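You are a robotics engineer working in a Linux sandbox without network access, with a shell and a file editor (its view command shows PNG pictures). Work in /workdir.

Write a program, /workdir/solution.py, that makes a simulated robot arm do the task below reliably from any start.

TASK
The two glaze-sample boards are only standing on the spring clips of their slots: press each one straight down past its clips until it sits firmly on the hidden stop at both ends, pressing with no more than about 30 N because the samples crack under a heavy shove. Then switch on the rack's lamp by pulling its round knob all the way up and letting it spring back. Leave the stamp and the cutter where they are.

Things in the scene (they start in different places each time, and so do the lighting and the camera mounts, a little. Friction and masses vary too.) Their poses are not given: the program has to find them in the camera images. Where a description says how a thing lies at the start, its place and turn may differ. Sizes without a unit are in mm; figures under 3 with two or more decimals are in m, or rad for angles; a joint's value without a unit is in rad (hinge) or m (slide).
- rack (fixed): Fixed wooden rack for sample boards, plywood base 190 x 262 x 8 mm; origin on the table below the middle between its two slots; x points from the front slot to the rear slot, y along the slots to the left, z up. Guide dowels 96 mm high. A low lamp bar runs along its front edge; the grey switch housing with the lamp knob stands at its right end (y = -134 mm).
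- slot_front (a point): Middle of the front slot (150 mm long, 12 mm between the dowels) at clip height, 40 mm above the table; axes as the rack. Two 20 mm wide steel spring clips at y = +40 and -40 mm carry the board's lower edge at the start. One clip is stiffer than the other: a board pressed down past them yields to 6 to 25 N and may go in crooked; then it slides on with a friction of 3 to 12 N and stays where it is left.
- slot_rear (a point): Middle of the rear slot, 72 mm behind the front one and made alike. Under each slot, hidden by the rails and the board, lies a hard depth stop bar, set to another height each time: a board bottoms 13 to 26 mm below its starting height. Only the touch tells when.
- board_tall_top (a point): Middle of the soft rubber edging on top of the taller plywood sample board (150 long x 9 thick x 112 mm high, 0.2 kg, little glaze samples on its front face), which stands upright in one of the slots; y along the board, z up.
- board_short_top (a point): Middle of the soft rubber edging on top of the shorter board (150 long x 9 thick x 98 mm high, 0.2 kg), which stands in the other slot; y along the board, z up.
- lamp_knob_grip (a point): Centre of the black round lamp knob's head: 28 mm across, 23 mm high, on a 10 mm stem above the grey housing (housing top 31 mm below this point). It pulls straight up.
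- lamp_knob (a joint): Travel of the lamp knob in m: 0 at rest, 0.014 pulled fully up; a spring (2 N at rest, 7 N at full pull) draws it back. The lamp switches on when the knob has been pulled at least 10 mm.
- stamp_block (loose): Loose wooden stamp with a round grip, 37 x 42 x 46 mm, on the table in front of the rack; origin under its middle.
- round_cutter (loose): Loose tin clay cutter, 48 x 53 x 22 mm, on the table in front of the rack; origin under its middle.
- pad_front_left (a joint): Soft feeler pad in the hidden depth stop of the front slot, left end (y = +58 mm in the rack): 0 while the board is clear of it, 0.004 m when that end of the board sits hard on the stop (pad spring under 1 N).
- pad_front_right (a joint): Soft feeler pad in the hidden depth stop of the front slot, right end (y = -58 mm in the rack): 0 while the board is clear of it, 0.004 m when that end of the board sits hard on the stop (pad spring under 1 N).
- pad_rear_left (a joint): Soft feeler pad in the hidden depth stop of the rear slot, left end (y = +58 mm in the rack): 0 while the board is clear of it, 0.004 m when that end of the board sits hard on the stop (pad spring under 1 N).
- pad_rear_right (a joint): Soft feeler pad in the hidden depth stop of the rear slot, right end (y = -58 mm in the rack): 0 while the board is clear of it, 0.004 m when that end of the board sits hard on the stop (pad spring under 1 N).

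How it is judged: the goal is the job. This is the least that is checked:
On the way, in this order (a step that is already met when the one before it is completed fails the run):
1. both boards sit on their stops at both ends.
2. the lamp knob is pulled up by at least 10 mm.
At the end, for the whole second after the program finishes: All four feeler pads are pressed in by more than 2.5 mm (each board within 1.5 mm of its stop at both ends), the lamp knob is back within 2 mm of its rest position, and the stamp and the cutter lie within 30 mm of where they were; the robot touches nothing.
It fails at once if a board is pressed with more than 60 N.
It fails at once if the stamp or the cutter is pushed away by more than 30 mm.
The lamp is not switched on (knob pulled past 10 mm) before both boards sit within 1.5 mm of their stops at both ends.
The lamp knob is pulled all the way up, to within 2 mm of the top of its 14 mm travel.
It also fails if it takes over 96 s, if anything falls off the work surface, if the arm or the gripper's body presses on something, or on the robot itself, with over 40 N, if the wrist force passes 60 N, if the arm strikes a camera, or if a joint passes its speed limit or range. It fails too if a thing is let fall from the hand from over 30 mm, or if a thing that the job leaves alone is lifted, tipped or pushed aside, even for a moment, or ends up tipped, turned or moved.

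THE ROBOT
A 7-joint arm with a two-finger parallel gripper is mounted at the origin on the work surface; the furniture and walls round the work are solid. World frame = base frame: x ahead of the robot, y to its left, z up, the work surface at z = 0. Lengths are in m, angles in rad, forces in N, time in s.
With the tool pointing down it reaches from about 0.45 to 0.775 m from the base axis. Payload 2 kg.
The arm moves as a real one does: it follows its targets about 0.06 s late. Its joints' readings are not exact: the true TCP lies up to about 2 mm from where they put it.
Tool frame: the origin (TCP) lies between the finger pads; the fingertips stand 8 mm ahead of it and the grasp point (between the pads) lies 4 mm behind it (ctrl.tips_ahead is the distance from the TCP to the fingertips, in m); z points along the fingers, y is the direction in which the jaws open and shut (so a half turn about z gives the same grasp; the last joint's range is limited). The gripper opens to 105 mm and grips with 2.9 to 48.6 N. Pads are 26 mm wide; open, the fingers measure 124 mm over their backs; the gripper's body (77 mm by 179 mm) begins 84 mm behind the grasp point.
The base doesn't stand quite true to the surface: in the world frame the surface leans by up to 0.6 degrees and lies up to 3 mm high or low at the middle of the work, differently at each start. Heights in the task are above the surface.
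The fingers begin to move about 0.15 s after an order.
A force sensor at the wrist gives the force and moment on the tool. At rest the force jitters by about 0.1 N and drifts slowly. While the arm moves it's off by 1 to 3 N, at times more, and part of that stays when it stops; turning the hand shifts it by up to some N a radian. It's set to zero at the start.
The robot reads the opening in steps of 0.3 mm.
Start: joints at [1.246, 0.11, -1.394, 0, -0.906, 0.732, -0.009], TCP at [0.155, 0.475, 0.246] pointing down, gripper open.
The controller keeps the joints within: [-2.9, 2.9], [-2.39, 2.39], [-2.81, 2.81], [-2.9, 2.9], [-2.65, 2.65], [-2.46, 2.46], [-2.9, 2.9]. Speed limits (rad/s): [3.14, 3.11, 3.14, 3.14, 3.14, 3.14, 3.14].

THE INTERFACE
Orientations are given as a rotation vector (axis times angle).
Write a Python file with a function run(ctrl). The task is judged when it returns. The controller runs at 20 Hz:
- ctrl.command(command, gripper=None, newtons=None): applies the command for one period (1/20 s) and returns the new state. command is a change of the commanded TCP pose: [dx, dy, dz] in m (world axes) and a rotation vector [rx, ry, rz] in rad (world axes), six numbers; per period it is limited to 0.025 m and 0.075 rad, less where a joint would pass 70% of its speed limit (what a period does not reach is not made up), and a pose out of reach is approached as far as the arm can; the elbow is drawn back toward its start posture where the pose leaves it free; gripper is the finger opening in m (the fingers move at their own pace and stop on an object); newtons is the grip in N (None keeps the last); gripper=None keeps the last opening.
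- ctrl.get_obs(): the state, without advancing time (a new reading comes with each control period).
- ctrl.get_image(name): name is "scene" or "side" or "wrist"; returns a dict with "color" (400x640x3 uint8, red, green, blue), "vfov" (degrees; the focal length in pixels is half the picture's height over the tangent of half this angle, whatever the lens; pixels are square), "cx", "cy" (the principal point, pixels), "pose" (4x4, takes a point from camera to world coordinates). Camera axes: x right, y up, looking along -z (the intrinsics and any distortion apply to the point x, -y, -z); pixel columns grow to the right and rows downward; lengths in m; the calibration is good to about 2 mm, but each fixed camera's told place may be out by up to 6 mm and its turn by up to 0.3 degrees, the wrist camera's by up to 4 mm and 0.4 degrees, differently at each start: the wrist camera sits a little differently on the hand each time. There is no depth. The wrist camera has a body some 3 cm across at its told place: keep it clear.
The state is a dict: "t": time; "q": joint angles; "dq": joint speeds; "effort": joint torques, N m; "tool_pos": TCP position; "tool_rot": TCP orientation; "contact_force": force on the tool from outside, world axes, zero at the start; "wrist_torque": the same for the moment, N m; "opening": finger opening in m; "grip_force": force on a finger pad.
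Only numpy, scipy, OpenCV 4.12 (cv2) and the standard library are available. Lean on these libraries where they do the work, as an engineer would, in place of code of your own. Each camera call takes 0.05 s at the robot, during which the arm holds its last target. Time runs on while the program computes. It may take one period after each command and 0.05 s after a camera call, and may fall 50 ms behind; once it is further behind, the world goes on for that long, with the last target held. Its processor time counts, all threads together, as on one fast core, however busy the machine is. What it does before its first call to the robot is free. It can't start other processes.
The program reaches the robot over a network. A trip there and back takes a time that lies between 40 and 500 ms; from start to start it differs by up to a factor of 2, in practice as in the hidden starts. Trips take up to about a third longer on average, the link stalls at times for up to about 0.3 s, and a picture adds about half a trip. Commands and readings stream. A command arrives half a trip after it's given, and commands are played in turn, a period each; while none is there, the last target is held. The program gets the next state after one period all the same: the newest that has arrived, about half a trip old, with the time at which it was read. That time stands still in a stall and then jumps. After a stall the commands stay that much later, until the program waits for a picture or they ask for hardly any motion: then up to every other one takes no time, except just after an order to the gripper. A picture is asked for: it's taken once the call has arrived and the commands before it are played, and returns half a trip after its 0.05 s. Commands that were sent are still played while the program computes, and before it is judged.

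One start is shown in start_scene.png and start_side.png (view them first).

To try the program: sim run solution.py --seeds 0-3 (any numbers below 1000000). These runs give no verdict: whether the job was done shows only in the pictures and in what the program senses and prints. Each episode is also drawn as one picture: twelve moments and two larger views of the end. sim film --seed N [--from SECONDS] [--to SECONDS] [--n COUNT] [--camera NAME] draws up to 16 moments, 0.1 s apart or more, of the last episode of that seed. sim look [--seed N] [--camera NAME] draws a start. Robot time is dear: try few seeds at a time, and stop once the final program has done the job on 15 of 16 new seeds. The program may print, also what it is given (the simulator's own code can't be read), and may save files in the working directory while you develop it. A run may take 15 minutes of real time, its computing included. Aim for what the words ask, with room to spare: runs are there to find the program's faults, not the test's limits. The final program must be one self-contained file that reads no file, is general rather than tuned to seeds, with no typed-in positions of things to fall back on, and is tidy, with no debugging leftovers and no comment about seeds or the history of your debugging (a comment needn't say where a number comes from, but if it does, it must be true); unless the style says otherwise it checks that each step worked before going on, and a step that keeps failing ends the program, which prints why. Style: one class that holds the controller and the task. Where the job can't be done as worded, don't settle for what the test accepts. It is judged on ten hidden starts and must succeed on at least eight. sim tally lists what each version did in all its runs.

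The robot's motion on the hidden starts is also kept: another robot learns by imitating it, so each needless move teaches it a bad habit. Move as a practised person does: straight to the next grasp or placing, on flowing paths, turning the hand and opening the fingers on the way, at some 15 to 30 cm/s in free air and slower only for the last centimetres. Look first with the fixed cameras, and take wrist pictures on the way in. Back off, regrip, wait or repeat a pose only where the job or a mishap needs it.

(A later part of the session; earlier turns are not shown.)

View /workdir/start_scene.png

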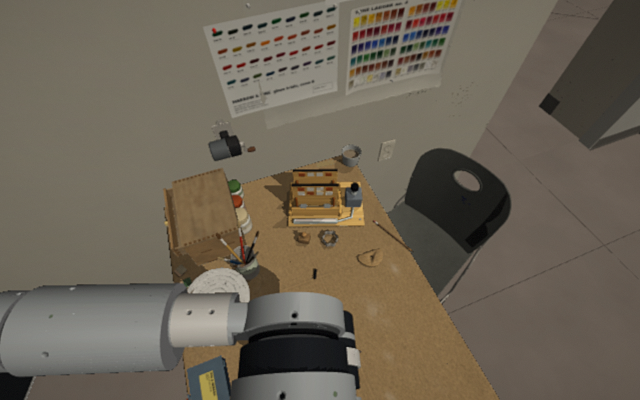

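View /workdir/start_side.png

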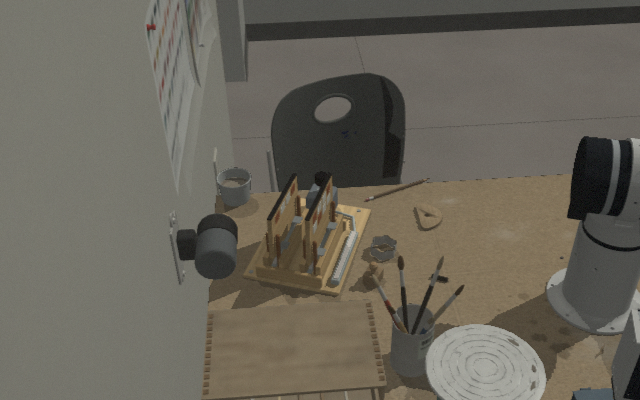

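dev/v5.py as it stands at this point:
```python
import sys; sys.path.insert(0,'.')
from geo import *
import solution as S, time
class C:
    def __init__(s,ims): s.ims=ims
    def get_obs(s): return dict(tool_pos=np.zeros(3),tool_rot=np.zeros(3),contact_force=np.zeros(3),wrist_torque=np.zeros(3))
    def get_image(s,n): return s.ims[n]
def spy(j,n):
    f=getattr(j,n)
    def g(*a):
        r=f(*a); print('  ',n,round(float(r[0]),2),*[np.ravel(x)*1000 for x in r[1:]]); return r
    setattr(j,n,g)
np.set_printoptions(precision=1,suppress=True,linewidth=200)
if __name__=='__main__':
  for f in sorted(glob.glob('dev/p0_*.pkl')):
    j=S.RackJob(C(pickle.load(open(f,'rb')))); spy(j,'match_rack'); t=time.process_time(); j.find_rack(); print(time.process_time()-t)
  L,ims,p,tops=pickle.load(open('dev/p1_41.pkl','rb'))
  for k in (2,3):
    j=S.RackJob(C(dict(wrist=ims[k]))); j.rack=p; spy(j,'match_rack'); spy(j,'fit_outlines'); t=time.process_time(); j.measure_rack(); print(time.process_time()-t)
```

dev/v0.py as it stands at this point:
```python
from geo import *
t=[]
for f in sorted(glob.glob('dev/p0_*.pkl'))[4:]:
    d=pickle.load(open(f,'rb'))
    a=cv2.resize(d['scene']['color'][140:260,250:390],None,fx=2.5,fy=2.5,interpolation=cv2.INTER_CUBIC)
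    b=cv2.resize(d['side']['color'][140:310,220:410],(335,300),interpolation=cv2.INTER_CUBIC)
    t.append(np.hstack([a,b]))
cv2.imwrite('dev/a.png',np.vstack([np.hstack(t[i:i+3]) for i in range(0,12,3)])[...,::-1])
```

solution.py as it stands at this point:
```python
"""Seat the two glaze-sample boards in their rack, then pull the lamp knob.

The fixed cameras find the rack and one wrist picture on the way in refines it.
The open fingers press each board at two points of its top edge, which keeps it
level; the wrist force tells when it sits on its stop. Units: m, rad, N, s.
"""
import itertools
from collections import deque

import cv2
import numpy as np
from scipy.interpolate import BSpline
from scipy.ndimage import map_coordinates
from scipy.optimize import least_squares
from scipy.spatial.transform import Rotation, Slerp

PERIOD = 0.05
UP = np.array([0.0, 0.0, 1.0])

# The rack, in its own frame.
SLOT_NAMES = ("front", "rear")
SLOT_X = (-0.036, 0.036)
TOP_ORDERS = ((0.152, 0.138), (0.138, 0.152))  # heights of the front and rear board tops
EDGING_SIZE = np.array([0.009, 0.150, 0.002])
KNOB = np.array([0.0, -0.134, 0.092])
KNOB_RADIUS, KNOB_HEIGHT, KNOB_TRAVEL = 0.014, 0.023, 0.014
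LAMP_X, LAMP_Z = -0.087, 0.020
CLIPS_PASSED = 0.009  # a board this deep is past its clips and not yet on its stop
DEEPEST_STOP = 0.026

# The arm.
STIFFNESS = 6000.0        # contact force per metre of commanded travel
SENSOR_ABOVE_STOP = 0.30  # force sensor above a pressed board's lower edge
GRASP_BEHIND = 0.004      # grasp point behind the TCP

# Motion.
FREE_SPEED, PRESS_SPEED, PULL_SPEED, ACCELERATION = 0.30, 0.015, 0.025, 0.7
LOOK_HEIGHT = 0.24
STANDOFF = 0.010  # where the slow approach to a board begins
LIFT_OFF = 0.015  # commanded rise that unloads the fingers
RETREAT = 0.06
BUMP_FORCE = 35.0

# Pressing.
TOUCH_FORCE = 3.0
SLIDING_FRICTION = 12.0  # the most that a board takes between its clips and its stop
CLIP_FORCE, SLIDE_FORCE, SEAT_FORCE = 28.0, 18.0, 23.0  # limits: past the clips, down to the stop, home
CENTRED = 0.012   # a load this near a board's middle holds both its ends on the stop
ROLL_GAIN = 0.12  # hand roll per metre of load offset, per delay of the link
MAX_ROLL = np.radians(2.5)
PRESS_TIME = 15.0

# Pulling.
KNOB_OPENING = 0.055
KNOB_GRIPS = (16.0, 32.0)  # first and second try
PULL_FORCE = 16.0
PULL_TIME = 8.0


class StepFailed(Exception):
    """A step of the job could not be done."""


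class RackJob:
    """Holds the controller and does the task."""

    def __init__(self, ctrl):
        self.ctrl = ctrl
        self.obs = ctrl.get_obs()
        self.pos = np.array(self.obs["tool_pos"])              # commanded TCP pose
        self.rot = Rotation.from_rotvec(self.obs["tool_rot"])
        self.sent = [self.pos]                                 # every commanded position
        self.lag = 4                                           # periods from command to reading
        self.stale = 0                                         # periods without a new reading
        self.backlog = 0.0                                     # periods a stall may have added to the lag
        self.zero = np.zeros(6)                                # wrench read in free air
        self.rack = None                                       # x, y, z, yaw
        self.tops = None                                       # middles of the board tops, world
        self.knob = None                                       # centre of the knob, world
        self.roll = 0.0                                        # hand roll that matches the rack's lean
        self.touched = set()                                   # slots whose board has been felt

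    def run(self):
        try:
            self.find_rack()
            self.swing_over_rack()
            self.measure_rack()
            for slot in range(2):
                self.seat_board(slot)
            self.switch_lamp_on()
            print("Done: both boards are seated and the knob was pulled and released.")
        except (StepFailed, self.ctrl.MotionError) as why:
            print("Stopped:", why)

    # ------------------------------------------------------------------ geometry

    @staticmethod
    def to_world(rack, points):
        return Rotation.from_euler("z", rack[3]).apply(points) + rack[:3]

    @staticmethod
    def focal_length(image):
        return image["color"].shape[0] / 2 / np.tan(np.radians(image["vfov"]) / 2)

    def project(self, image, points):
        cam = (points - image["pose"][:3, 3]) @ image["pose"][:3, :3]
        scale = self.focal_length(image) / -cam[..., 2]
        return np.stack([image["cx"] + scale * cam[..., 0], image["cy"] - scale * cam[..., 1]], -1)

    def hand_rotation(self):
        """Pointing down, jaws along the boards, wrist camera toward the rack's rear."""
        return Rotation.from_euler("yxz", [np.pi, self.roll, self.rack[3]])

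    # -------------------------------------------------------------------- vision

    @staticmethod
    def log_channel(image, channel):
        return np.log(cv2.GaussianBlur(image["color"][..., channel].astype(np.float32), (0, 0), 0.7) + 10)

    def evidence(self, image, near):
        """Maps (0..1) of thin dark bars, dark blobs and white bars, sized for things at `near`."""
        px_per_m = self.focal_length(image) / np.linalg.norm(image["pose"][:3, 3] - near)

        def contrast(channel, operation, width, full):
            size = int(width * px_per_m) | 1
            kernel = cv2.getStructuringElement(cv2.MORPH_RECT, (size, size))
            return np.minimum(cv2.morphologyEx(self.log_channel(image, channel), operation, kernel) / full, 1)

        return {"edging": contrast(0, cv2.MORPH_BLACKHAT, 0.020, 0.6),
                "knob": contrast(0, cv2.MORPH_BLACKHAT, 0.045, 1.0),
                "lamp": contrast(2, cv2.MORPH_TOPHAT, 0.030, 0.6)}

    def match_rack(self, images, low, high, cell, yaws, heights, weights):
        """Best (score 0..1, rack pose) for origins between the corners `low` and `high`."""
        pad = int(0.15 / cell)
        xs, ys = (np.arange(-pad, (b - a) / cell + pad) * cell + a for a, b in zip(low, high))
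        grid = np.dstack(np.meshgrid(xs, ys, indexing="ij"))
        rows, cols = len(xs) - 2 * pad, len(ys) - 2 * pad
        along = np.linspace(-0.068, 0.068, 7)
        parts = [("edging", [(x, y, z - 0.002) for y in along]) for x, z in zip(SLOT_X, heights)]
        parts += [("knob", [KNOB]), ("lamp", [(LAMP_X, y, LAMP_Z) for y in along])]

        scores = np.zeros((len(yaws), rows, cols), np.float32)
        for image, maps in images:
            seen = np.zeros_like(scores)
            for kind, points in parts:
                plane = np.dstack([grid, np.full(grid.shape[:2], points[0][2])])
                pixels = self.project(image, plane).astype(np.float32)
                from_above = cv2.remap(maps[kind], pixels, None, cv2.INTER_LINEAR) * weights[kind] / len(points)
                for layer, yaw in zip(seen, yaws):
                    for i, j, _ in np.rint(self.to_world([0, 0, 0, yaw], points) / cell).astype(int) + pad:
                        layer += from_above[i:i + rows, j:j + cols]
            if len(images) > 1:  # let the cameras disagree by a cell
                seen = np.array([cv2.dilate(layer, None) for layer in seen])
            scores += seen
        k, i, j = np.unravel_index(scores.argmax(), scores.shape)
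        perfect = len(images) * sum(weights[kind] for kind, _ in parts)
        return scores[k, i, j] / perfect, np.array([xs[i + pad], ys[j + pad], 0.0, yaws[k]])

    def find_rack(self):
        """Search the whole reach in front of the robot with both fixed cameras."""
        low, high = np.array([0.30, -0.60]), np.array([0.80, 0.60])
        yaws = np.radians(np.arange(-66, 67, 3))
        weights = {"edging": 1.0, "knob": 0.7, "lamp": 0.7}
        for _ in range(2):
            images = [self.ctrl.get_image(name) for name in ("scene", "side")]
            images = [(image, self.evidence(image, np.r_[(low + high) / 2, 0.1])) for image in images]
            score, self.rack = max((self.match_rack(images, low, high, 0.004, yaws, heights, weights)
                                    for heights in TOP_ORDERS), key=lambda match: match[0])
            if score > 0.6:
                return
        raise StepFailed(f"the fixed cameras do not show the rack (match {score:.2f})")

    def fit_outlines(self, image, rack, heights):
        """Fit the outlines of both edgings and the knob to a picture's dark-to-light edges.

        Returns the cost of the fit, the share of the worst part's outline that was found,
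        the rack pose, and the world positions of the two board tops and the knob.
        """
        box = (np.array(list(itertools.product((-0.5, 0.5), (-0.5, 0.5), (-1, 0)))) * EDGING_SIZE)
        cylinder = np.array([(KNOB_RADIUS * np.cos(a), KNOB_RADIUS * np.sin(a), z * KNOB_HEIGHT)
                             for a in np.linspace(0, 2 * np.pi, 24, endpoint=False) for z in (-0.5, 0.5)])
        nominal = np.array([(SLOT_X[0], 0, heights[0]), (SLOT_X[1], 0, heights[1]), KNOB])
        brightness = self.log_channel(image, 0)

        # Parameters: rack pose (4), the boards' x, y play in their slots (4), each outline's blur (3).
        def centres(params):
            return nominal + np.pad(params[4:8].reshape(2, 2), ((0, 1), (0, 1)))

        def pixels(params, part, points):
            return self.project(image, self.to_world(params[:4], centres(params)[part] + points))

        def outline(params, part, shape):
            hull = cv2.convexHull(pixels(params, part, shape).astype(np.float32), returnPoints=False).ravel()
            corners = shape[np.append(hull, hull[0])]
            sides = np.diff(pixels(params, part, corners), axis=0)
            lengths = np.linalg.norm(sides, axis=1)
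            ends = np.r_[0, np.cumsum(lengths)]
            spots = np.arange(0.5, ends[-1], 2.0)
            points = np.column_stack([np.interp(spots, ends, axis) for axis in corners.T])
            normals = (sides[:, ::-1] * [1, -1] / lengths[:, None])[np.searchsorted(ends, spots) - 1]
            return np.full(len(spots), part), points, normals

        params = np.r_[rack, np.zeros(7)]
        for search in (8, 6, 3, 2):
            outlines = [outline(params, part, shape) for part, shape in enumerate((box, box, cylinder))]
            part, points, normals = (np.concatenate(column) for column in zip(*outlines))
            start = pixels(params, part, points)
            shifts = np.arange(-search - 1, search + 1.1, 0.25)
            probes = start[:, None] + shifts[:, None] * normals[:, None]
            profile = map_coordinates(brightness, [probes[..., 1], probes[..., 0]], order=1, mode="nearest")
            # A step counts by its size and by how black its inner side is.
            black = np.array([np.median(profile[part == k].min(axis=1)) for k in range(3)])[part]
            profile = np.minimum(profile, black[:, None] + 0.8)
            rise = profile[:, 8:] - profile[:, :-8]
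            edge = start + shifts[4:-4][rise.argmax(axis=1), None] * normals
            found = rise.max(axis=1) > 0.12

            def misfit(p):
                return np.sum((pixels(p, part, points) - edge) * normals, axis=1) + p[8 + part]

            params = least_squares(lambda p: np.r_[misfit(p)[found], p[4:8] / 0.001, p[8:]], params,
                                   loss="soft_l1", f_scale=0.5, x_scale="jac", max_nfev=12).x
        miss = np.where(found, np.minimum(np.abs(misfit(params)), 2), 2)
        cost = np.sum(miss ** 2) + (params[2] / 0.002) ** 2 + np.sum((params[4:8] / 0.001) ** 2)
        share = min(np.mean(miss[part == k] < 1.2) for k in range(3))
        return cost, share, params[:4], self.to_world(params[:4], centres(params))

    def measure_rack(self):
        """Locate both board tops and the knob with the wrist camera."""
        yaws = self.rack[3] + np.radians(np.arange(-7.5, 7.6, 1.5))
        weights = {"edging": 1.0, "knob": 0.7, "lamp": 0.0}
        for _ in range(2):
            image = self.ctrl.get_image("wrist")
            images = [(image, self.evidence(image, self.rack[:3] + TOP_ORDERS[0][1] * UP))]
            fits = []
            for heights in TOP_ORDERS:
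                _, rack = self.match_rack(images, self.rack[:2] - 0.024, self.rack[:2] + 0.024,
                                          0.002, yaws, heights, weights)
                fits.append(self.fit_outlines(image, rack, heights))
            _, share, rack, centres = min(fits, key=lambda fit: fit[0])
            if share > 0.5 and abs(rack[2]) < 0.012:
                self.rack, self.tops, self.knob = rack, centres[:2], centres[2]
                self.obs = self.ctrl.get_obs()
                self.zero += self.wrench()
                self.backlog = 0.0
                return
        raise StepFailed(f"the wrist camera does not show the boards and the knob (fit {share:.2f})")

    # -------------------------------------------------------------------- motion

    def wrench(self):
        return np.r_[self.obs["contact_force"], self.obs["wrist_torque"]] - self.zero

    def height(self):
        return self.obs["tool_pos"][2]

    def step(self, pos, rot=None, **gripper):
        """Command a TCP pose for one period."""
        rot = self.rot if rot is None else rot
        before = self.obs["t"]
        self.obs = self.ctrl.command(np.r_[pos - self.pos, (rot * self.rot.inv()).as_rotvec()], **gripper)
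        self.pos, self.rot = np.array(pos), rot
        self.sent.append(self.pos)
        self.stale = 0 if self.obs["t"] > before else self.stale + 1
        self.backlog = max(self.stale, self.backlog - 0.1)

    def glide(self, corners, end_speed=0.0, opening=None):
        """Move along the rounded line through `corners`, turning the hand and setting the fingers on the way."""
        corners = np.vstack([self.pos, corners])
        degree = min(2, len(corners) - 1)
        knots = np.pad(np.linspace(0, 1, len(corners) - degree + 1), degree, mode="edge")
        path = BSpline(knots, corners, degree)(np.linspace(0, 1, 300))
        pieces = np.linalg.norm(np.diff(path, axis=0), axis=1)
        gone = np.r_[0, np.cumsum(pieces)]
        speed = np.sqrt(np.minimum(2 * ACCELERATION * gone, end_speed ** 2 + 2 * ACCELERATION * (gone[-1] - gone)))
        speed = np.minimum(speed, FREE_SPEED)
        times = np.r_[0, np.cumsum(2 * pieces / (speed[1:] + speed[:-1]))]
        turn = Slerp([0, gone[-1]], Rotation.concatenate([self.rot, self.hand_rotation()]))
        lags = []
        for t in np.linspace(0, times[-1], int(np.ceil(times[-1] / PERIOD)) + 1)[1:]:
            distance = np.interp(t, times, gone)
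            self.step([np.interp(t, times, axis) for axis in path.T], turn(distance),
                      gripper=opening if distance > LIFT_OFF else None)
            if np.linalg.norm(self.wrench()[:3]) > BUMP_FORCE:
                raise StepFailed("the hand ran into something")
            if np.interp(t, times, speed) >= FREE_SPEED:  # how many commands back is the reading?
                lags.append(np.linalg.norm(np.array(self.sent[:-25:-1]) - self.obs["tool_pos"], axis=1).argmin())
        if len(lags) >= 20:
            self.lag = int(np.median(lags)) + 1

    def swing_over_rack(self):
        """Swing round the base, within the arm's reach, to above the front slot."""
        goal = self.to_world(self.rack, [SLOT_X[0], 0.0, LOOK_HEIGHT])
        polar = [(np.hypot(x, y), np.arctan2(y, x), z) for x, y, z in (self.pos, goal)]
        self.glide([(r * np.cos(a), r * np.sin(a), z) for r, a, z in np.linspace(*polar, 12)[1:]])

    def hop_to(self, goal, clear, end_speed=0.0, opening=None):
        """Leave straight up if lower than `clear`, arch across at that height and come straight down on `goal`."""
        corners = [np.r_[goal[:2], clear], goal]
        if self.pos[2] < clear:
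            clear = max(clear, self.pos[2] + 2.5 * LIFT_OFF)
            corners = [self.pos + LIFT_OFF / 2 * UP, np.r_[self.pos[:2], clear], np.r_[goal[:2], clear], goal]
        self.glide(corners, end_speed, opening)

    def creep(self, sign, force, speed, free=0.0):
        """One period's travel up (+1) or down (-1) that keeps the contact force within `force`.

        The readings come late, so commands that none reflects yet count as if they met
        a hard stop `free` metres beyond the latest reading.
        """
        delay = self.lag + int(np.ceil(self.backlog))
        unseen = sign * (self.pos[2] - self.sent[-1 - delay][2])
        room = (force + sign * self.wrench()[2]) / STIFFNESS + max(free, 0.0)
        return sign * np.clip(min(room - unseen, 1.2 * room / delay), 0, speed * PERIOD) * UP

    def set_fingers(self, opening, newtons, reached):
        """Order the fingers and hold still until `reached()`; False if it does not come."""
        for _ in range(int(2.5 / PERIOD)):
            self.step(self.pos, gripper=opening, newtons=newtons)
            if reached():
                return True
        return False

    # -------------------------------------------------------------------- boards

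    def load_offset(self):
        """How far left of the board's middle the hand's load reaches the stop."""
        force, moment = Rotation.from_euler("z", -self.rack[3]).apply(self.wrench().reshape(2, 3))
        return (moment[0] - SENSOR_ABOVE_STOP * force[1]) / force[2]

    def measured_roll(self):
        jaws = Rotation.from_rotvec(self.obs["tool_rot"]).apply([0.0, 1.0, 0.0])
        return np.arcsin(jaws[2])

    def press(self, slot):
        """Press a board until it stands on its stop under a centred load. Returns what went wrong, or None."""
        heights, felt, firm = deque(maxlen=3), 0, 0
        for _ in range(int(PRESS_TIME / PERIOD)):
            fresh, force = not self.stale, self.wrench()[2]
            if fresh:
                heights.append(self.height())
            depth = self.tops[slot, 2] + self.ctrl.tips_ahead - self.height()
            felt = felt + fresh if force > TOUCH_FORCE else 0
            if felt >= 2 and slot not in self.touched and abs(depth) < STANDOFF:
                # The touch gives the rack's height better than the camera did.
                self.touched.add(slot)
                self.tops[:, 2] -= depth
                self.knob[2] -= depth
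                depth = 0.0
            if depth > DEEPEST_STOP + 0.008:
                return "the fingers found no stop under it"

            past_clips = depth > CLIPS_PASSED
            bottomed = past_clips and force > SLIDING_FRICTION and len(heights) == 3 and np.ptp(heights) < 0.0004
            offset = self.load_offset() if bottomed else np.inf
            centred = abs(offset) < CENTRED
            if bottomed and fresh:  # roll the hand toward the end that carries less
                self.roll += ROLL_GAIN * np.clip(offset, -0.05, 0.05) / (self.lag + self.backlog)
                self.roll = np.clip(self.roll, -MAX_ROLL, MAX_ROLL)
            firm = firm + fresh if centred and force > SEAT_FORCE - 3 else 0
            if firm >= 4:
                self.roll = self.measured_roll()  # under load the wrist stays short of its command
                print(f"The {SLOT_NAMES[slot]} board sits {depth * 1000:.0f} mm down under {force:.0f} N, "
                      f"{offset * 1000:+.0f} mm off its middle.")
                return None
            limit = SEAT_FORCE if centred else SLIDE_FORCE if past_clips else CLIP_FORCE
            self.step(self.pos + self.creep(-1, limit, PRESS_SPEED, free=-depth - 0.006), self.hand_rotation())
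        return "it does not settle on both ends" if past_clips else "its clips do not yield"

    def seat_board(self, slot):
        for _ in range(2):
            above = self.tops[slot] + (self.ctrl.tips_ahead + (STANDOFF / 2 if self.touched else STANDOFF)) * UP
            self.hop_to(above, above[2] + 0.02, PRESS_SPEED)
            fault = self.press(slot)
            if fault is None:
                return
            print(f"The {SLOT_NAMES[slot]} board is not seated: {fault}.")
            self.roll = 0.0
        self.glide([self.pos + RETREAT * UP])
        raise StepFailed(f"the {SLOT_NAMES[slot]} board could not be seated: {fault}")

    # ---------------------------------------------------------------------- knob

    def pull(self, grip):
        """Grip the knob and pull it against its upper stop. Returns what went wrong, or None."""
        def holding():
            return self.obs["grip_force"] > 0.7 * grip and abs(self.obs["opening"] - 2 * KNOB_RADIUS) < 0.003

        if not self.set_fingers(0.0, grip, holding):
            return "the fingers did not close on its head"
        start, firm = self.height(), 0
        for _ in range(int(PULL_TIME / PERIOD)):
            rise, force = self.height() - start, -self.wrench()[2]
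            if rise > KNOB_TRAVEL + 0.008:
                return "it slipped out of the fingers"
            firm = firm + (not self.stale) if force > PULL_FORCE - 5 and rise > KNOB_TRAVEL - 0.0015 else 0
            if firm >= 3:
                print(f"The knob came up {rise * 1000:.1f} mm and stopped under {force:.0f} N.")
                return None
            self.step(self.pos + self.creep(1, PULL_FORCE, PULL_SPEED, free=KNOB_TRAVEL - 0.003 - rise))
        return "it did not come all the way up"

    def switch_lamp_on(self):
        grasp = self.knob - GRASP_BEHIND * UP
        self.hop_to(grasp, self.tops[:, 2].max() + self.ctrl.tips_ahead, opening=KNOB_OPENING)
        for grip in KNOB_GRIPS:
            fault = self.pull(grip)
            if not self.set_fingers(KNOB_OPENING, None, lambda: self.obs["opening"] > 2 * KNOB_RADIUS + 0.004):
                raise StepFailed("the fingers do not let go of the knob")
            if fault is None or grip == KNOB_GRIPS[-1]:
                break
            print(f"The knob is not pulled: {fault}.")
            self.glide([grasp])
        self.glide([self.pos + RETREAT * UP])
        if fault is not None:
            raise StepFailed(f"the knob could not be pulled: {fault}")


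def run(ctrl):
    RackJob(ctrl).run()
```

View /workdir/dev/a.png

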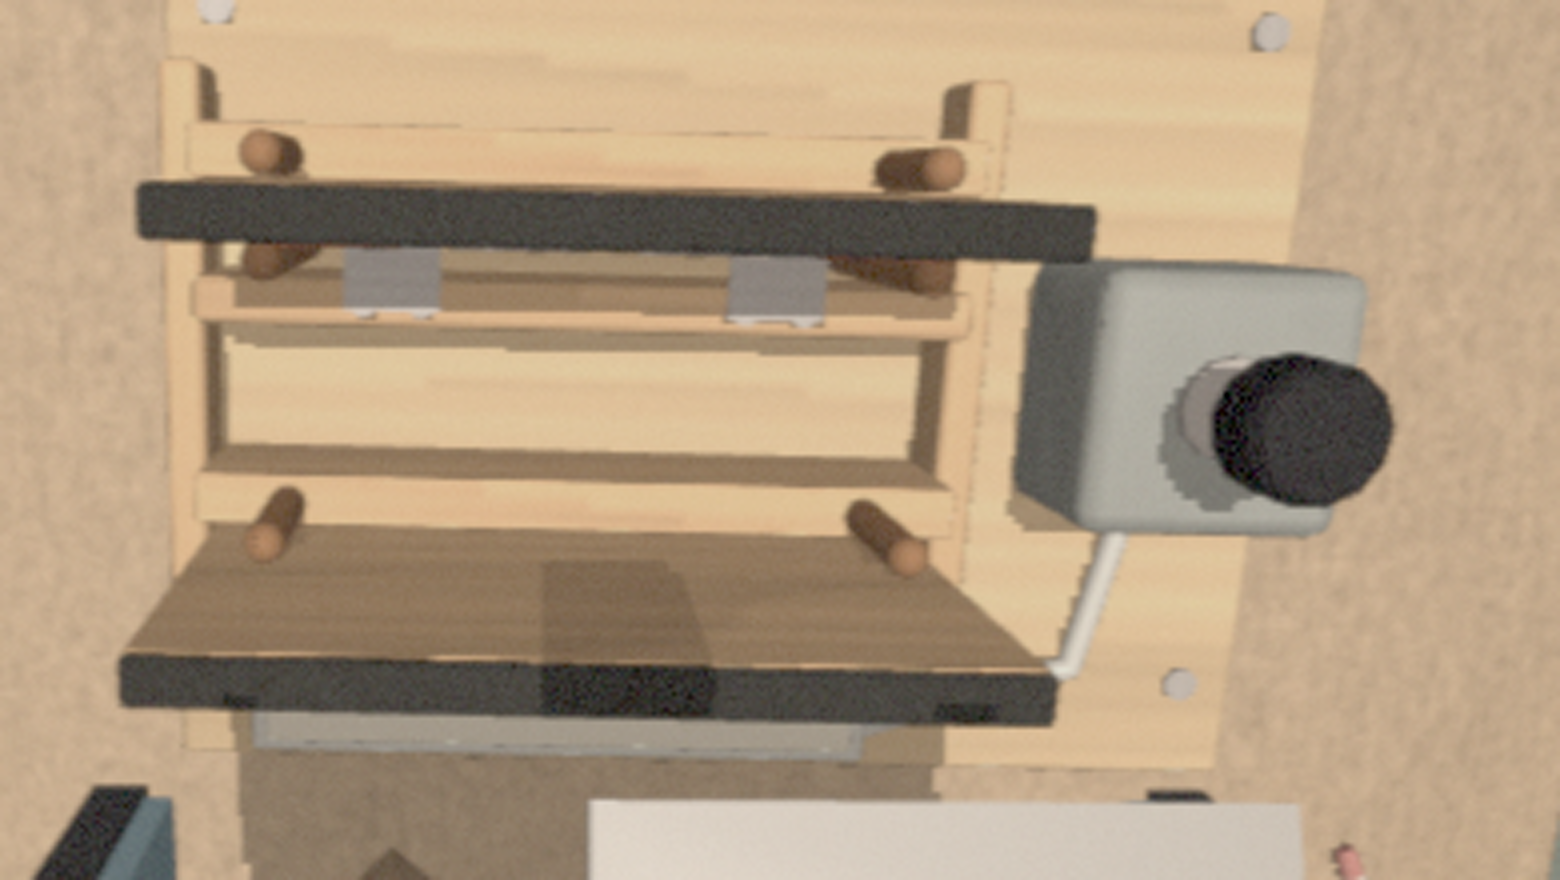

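```bash
cd /workdir; cat > dev/v8.py <<'E'
from v5 import *
d=pickle.load(open('dev/r_502_141.pkl','rb')); im=d['I'][2][1]
print(im['pose'][:3,3]*1000)
for z in (.152,.138):
  for a,b in (((121,680),(1054,700)),((138,210),(1094,235))):
    P=[onz(im,200+(u+.5)/4-.5,40+(v+.5)/4-.5,z) for u,v in (a,b)]; print(z,np.linalg.norm(P[0]-P[1])*1e3,(P[0]+P[1])*500)
print(onz(im,200+1303/4,40+429/4,.092)*1e3)
import scipy.optimize
T=[]
def ls(f,x,**k):
    L=sys._getframe(1).f_locals
    I=cv2.resize((255*(im['color'][70:240,210:570]/255)**.6).astype(np.uint8),None,fx=2.7,fy=2.7,interpolation=cv2.INTER_CUBIC)
    for a,b,ok in zip(L['start'],L['edge'],L['found']):
        q=lambda p:(int((p[0]-209.5)*2.7),int((p[1]-69.5)*2.7))
        cv2.circle(I,q(a),1,(0,0,255),-1); cv2.circle(I,q(b),1,(0,255,0) if ok else (255,0,0),-1)
    T.append(I); return scipy.optimize.least_squares(f,x,**k)
S.least_squares=ls
j=S.RackJob(C(dict(d['I'][:3]))); j.find_rack(); j.measure_rack()
cv2.imwrite('dev/a.png',np.vstack([np.hstack(T[:2]),np.hstack(T[2:4])])[...,::-1])
E
python3 dev/v8.py
```

View /workdir/dev/a.png

```text
[ 544.8 -115.2  413.6]
0.152 152.05751710753046 [ 466.2 -132.   152. ]
0.152 144.7351062004916 [ 540.  -134.9  152. ]
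0.138 160.19390392758717 [ 462.  -132.9  138. ]
0.138 152.47968096989547 [ 539.7 -135.9  138. ]
[ 500.7 -272.4   92. ]
```

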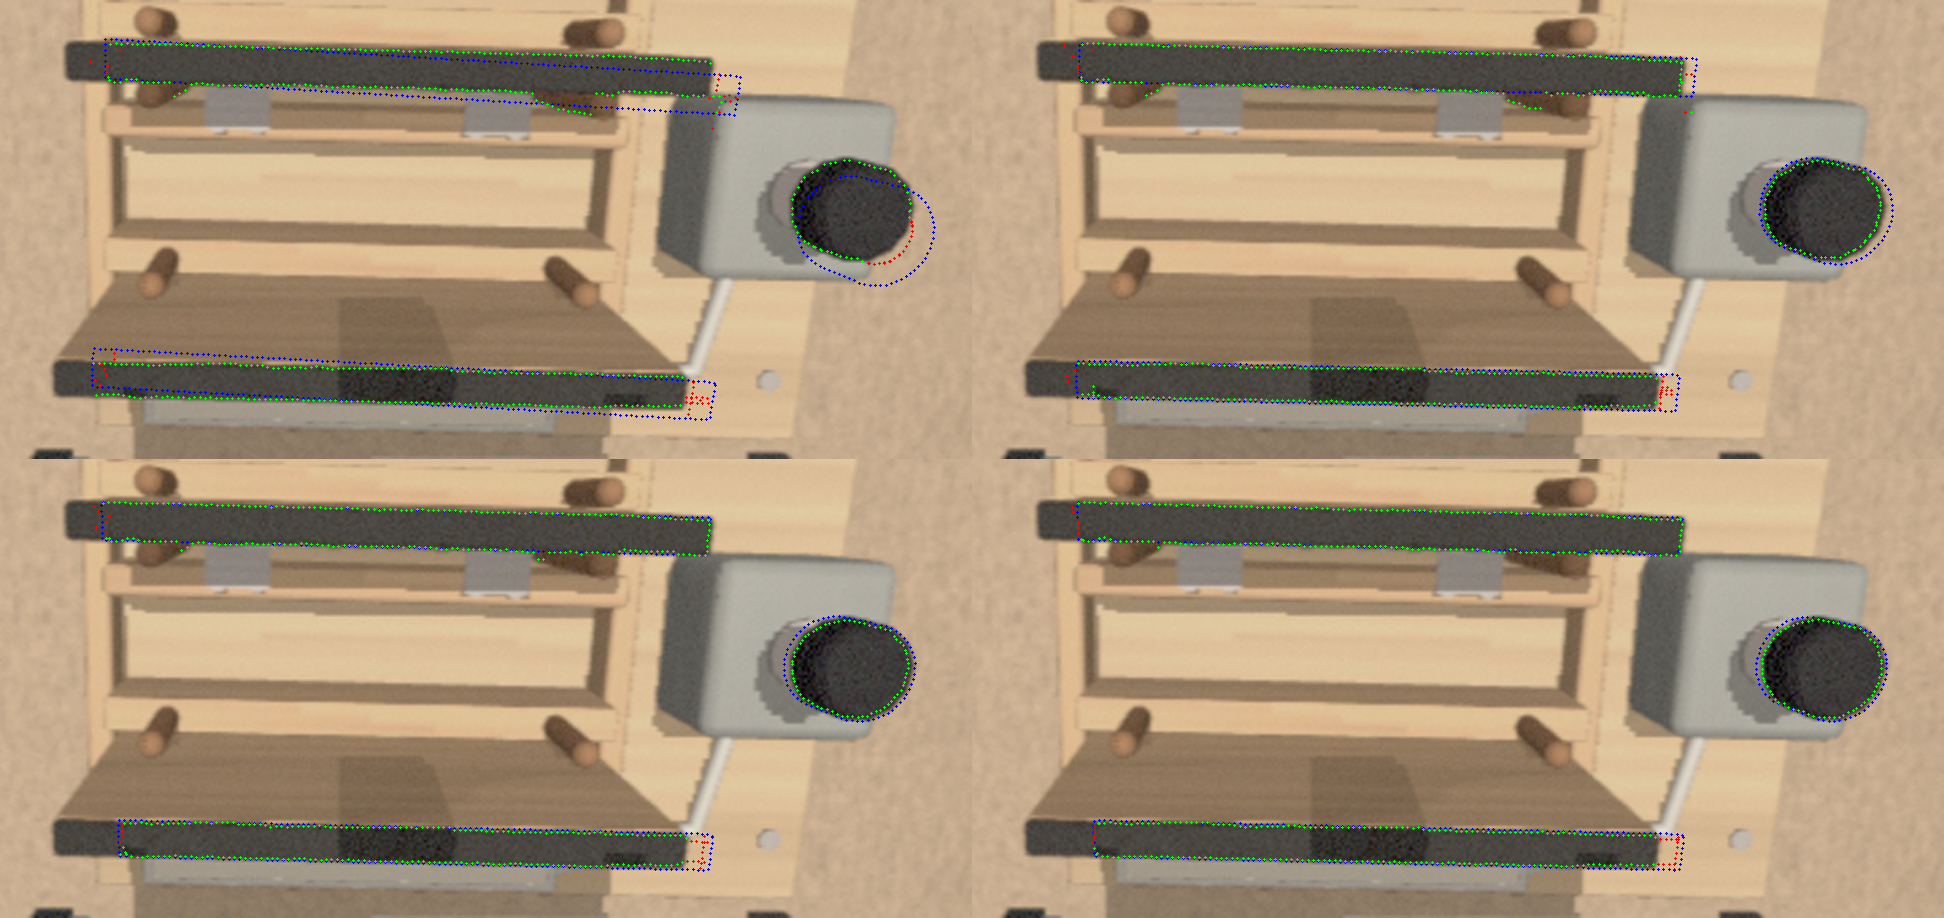

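```bash
cd /workdir; python3 - <<'E'
s=open('solution.py').read()
a=s.index('    def fit_outlines'); b=s.index('    def measure_rack')
s=s[:a]+'''    def fit_outlines(self, image, rack, heights):
        """Fit the outlines of both edgings and the knob to a picture's dark-to-light edges.

        Returns the cost of the fit, whether it can be trusted, the rack pose, and the
        world positions of the two board tops and the knob.
        """
        edging = np.array([(-1, -1, 0), (1, -1, 0), (1, 1, 0), (-1, 1, 0)]) * EDGING_SIZE / 2
        knob = np.array([(KNOB_RADIUS * np.cos(a), KNOB_RADIUS * np.sin(a), z * KNOB_HEIGHT)
                         for a in np.linspace(0, 2 * np.pi, 20, endpoint=False) for z in (-0.5, 0.5)])
        nominal = np.array([(SLOT_X[0], 0, heights[0]), (SLOT_X[1], 0, heights[1]), KNOB])
        brightness = self.log_channel(image, 0)

        # Parameters: rack pose (4), the boards' x, y play in their slots (4), each outline's blur (3).
        def centres(params):
            return nominal + np.pad(params[4:8].reshape(2, 2), ((0, 1), (0, 1)))

        def pixels(params, part, points):
            return self.project(image, self.to_world(params[:4], centres(params)[part] + points))

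        def outline(params, part, shape, per_side):
            hull = cv2.convexHull(pixels(params, part, shape).astype(np.float32), returnPoints=False).ravel()
            first, last = shape[hull], shape[np.roll(hull, -1)]
            sides = pixels(params, part, last) - pixels(params, part, first)
            normals = sides[:, ::-1] * [1, -1] / np.linalg.norm(sides, axis=1, keepdims=True)
            points = np.linspace(first, last, per_side + 4, axis=1)[:, 2:-2].reshape(-1, 3)
            return np.full(len(points), part), points, np.repeat(normals, per_side, axis=0)

        def priors(params):
            return np.r_[params[2] / 0.008, params[4:8] / [0.001, 0.0005, 0.001, 0.0005], params[8:]]

        params = np.r_[rack, np.zeros(7)]
        shifts = np.arange(-15, 15.1, 0.25)
        for search in (7, 7, 3, 2):
            outlines = outline(params, 0, edging, 12), outline(params, 1, edging, 12), outline(params, 2, knob, 2)
            part, points, normals = (np.concatenate(column) for column in zip(*outlines))
            on_end = (part < 2) & np.isclose(np.abs(points[:, 1]), EDGING_SIZE[1] / 2)
            start = pixels(params, part, points)
            probes = start[:, None] + shifts[:, None] * normals[:, None]
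            profile = map_coordinates(brightness, [probes[..., 1], probes[..., 0]], order=1, mode="nearest")
            # Only steps that start from the part's own black count.
            black = np.array([np.median(profile[part == k].min(axis=1)) for k in range(3)])[part]
            profile = np.minimum(profile, black[:, None] + 0.8)
            in_range = np.abs(shifts[4:-4]) <= np.where(on_end, 2 * search, search)[:, None]
            rise = (profile[:, 8:] - profile[:, :-8]) * in_range
            edge = start + shifts[4:-4][rise.argmax(axis=1), None] * normals
            found = rise.max(axis=1) > 0.12

            def misfit(p):
                return np.sum((pixels(p, part, points) - edge) * normals, axis=1) + p[8 + part]

            params = least_squares(lambda p: np.r_[misfit(p)[found], priors(p)], params,
                                   loss="soft_l1", x_scale="jac", max_nfev=12).x
        miss = np.where(found, np.minimum(np.abs(misfit(params)), 3), 3)
        cost = np.sum(miss ** 2) + 10 * np.sum(priors(params)[:5] ** 2)
        shares = [np.mean(miss[group] < 1.5) for group in (on_end, (part < 2) & ~on_end, part == 2)]
        trusted = min(shares) > 0.6 and abs(params[2]) < 0.011
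        return cost, trusted, params[:4], self.to_world(params[:4], centres(params))

'''+s[b:]
s=s.replace("0.150, 0.002])","0.150, 0.0])")
s=s.replace('''_, share, rack, centres = min(''','''_, trusted, rack, centres = min(''').replace("if share > 0.5 and abs(rack[2]) < 0.012:","if trusted:")
s=s.replace('''StepFailed(f"the wrist camera does not show the boards and the knob (fit {share:.2f})")''','''StepFailed("the wrist camera does not show the boards and the knob clearly")''')
s=s.replace("np.linspace(-0.068, 0.068, 7)","np.linspace(-0.072, 0.072, 7)")
s=s.replace('''        k, i, j = np.unravel_index(scores.argmax(), scores.shape)
''','''        smooth = gaussian_filter(scores, 0.003 / cell, mode="nearest", truncate=2)  # find a plateau's middle
        k, i, j = np.unravel_index(smooth.argmax(), scores.shape)
''').replace("import map_coordinates","import gaussian_filter, map_coordinates")
s=s.replace('''        room = (force + sign * self.wrench()[2]) / STIFFNESS + max(free, 0.0)
''','''        room = (force + sign * self.wrench()[2]) / STIFFNESS + max(free, 0.0)
        if room < 0:  # too hard already: take back some of the command's lead over the hand
            lead = sign * (self.pos[2] - self.height())
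            return -sign * np.clip(-room / 2, 0, max(lead, 0.0)) * UP * (not self.stale)
''')
open('solution.py','w').write(s)
E
cat > dev/v9.py <<'E'
from v5 import *
rng=np.random.default_rng(0)
for f in sorted(glob.glob('dev/r_*.pkl')):
    d=pickle.load(open(f,'rb')); ims=dict(d['I'][:3])
    j=S.RackJob(C(ims)); t=time.process_time(); j.find_rack(); r0=j.rack.copy(); t1=time.process_time()
    R=[]; fo=j.fit_outlines
    def g(*a):
        r=fo(*a); R.append(r); return r
    j.fit_outlines=g
    j.measure_rack(); t2=time.process_time(); ref=np.vstack([j.tops,j.knob]); 
    touch=[o['tool_pos'][2]-.008 for o in d['L'] if o['tag']=='seat_' and o['grip_force']>1][0]
    print(f[4:-4],'coarse err',(r0-j.rack)*1e3,'z %.1f'%(j.rack[2]*1e3),'touch-vis %.1f'%((touch-j.tops[0,2])*1e3),[(round(r[0]),int(r[1])) for r in R],'t %.2f %.2f'%(t1-t,t2-t1),end=' ')
    E=[]; rr=j.rack.copy()
    for k in range(int(sys.argv[1])):
        j.rack=rr*[1,1,0,1]+rng.uniform(-1,1,4)*[.018,.018,0,.09]
        c=d['I'][2][1]['color'].astype(float); c=np.clip(c*rng.uniform(.55,1.3)+rng.uniform(0,15)+rng.normal(0,2,c.shape),0,255).astype(np.uint8)
        ims['wrist']=dict(d['I'][2][1],color=c)
        try: j.measure_rack(); E.append(np.abs(np.vstack([j.tops,j.knob])-ref).max()*1e3)
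        except S.StepFailed: E.append(999)
    print('perturbed',np.sort(E)[-3:])
E
python3 dev/v9.py 12; python3 - <<'E'
import sys; sys.path.insert(0,'dev')
from v5 import *
for f in sorted(glob.glob('dev/p0_*.pkl')):
    j=S.RackJob(C(pickle.load(open(f,'rb')))); spy(j,'match_rack'); j.find_rack()
E
```

```text
   match_rack 0.64 [ 484.  -136.     0.  -418.9]
   match_rack 0.93 [ 488.  -132.     0.  -418.9]
   match_rack 0.74 [ 484.  -140.     0.  -157.1]
   match_rack 0.88 [ 484.  -136.     0.  -157.1]
   match_rack 0.91 [ 516.  -104.     0.   418.9]
   match_rack 0.63 [ 512.  -108.     0.   418.9]
   match_rack 0.9 [ 528.  -156.     0.  -209.4]
   match_rack 0.63 [ 536.  -152.     0.  -261.8]
   match_rack 0.69 [ 548.  -124.     0.  -366.5]
   match_rack 0.91 [ 548.  -128.     0.  -418.9]
   match_rack 0.77 [ 512.  -160.     0.   -52.4]
   match_rack 0.91 [ 516.  -164.     0.  -104.7]
   match_rack 0.8 [ 544.  -192.     0.  -209.4]
   match_rack 0.57 [ 548.  -192.     0.  -209.4]
   match_rack 0.9 [524.  -80.    0.  157.1]
   match_rack 0.71 [528.  -84.    0.  104.7]
   match_rack 0.77 [500.  -88.    0.  209.4]
   match_rack 0.59 [492.  -76.    0.  209.4]
   match_rack 0.71 [544.  -76.    0.   52.4]
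   match_rack 0.92 [544.  -76.    0.   52.4]
   match_rack 0.87 [ 508.  -108.     0.   104.7]
   match_rack 0.69 [ 508.  -112.     0.   104.7]
   match_rack 0.86 [ 496.   -96.     0.  -523.6]
   match_rack 0.6 [ 496.  -100.     0.  -523.6]
   match_rack 0.77 [ 480.  -128.     0.    52.4]
   match_rack 0.83 [ 480.  -132.     0.    52.4]
   match_rack 0.79 [480.  -88.    0.  -52.4]
   match_rack 0.94 [480.  -88.    0.  -52.4]
   match_rack 0.92 [512.  -84.    0.   52.4]
   match_rack 0.73 [512.  -84.    0.   52.4]
   match_rack 0.86 [ 524.  -184.     0.  -628.3]
   match_rack 0.61 [ 528.  -192.     0.  -628.3]
Traceback (most recent call last):
  File "/workdir/dev/v9.py", line 10, in <module>
    j.measure_rack(); t2=time.process_time(); ref=np.vstack([j.tops,j.knob]);
    ~~~~~~~~~~~~~~^^
  File "/workdir/solution.py", line 252, in measure_rack
    raise StepFailed("the wrist camera does not show the boards and the knob clearly")
solution.StepFailed: the wrist camera does not show the boards and the knob clearly
```

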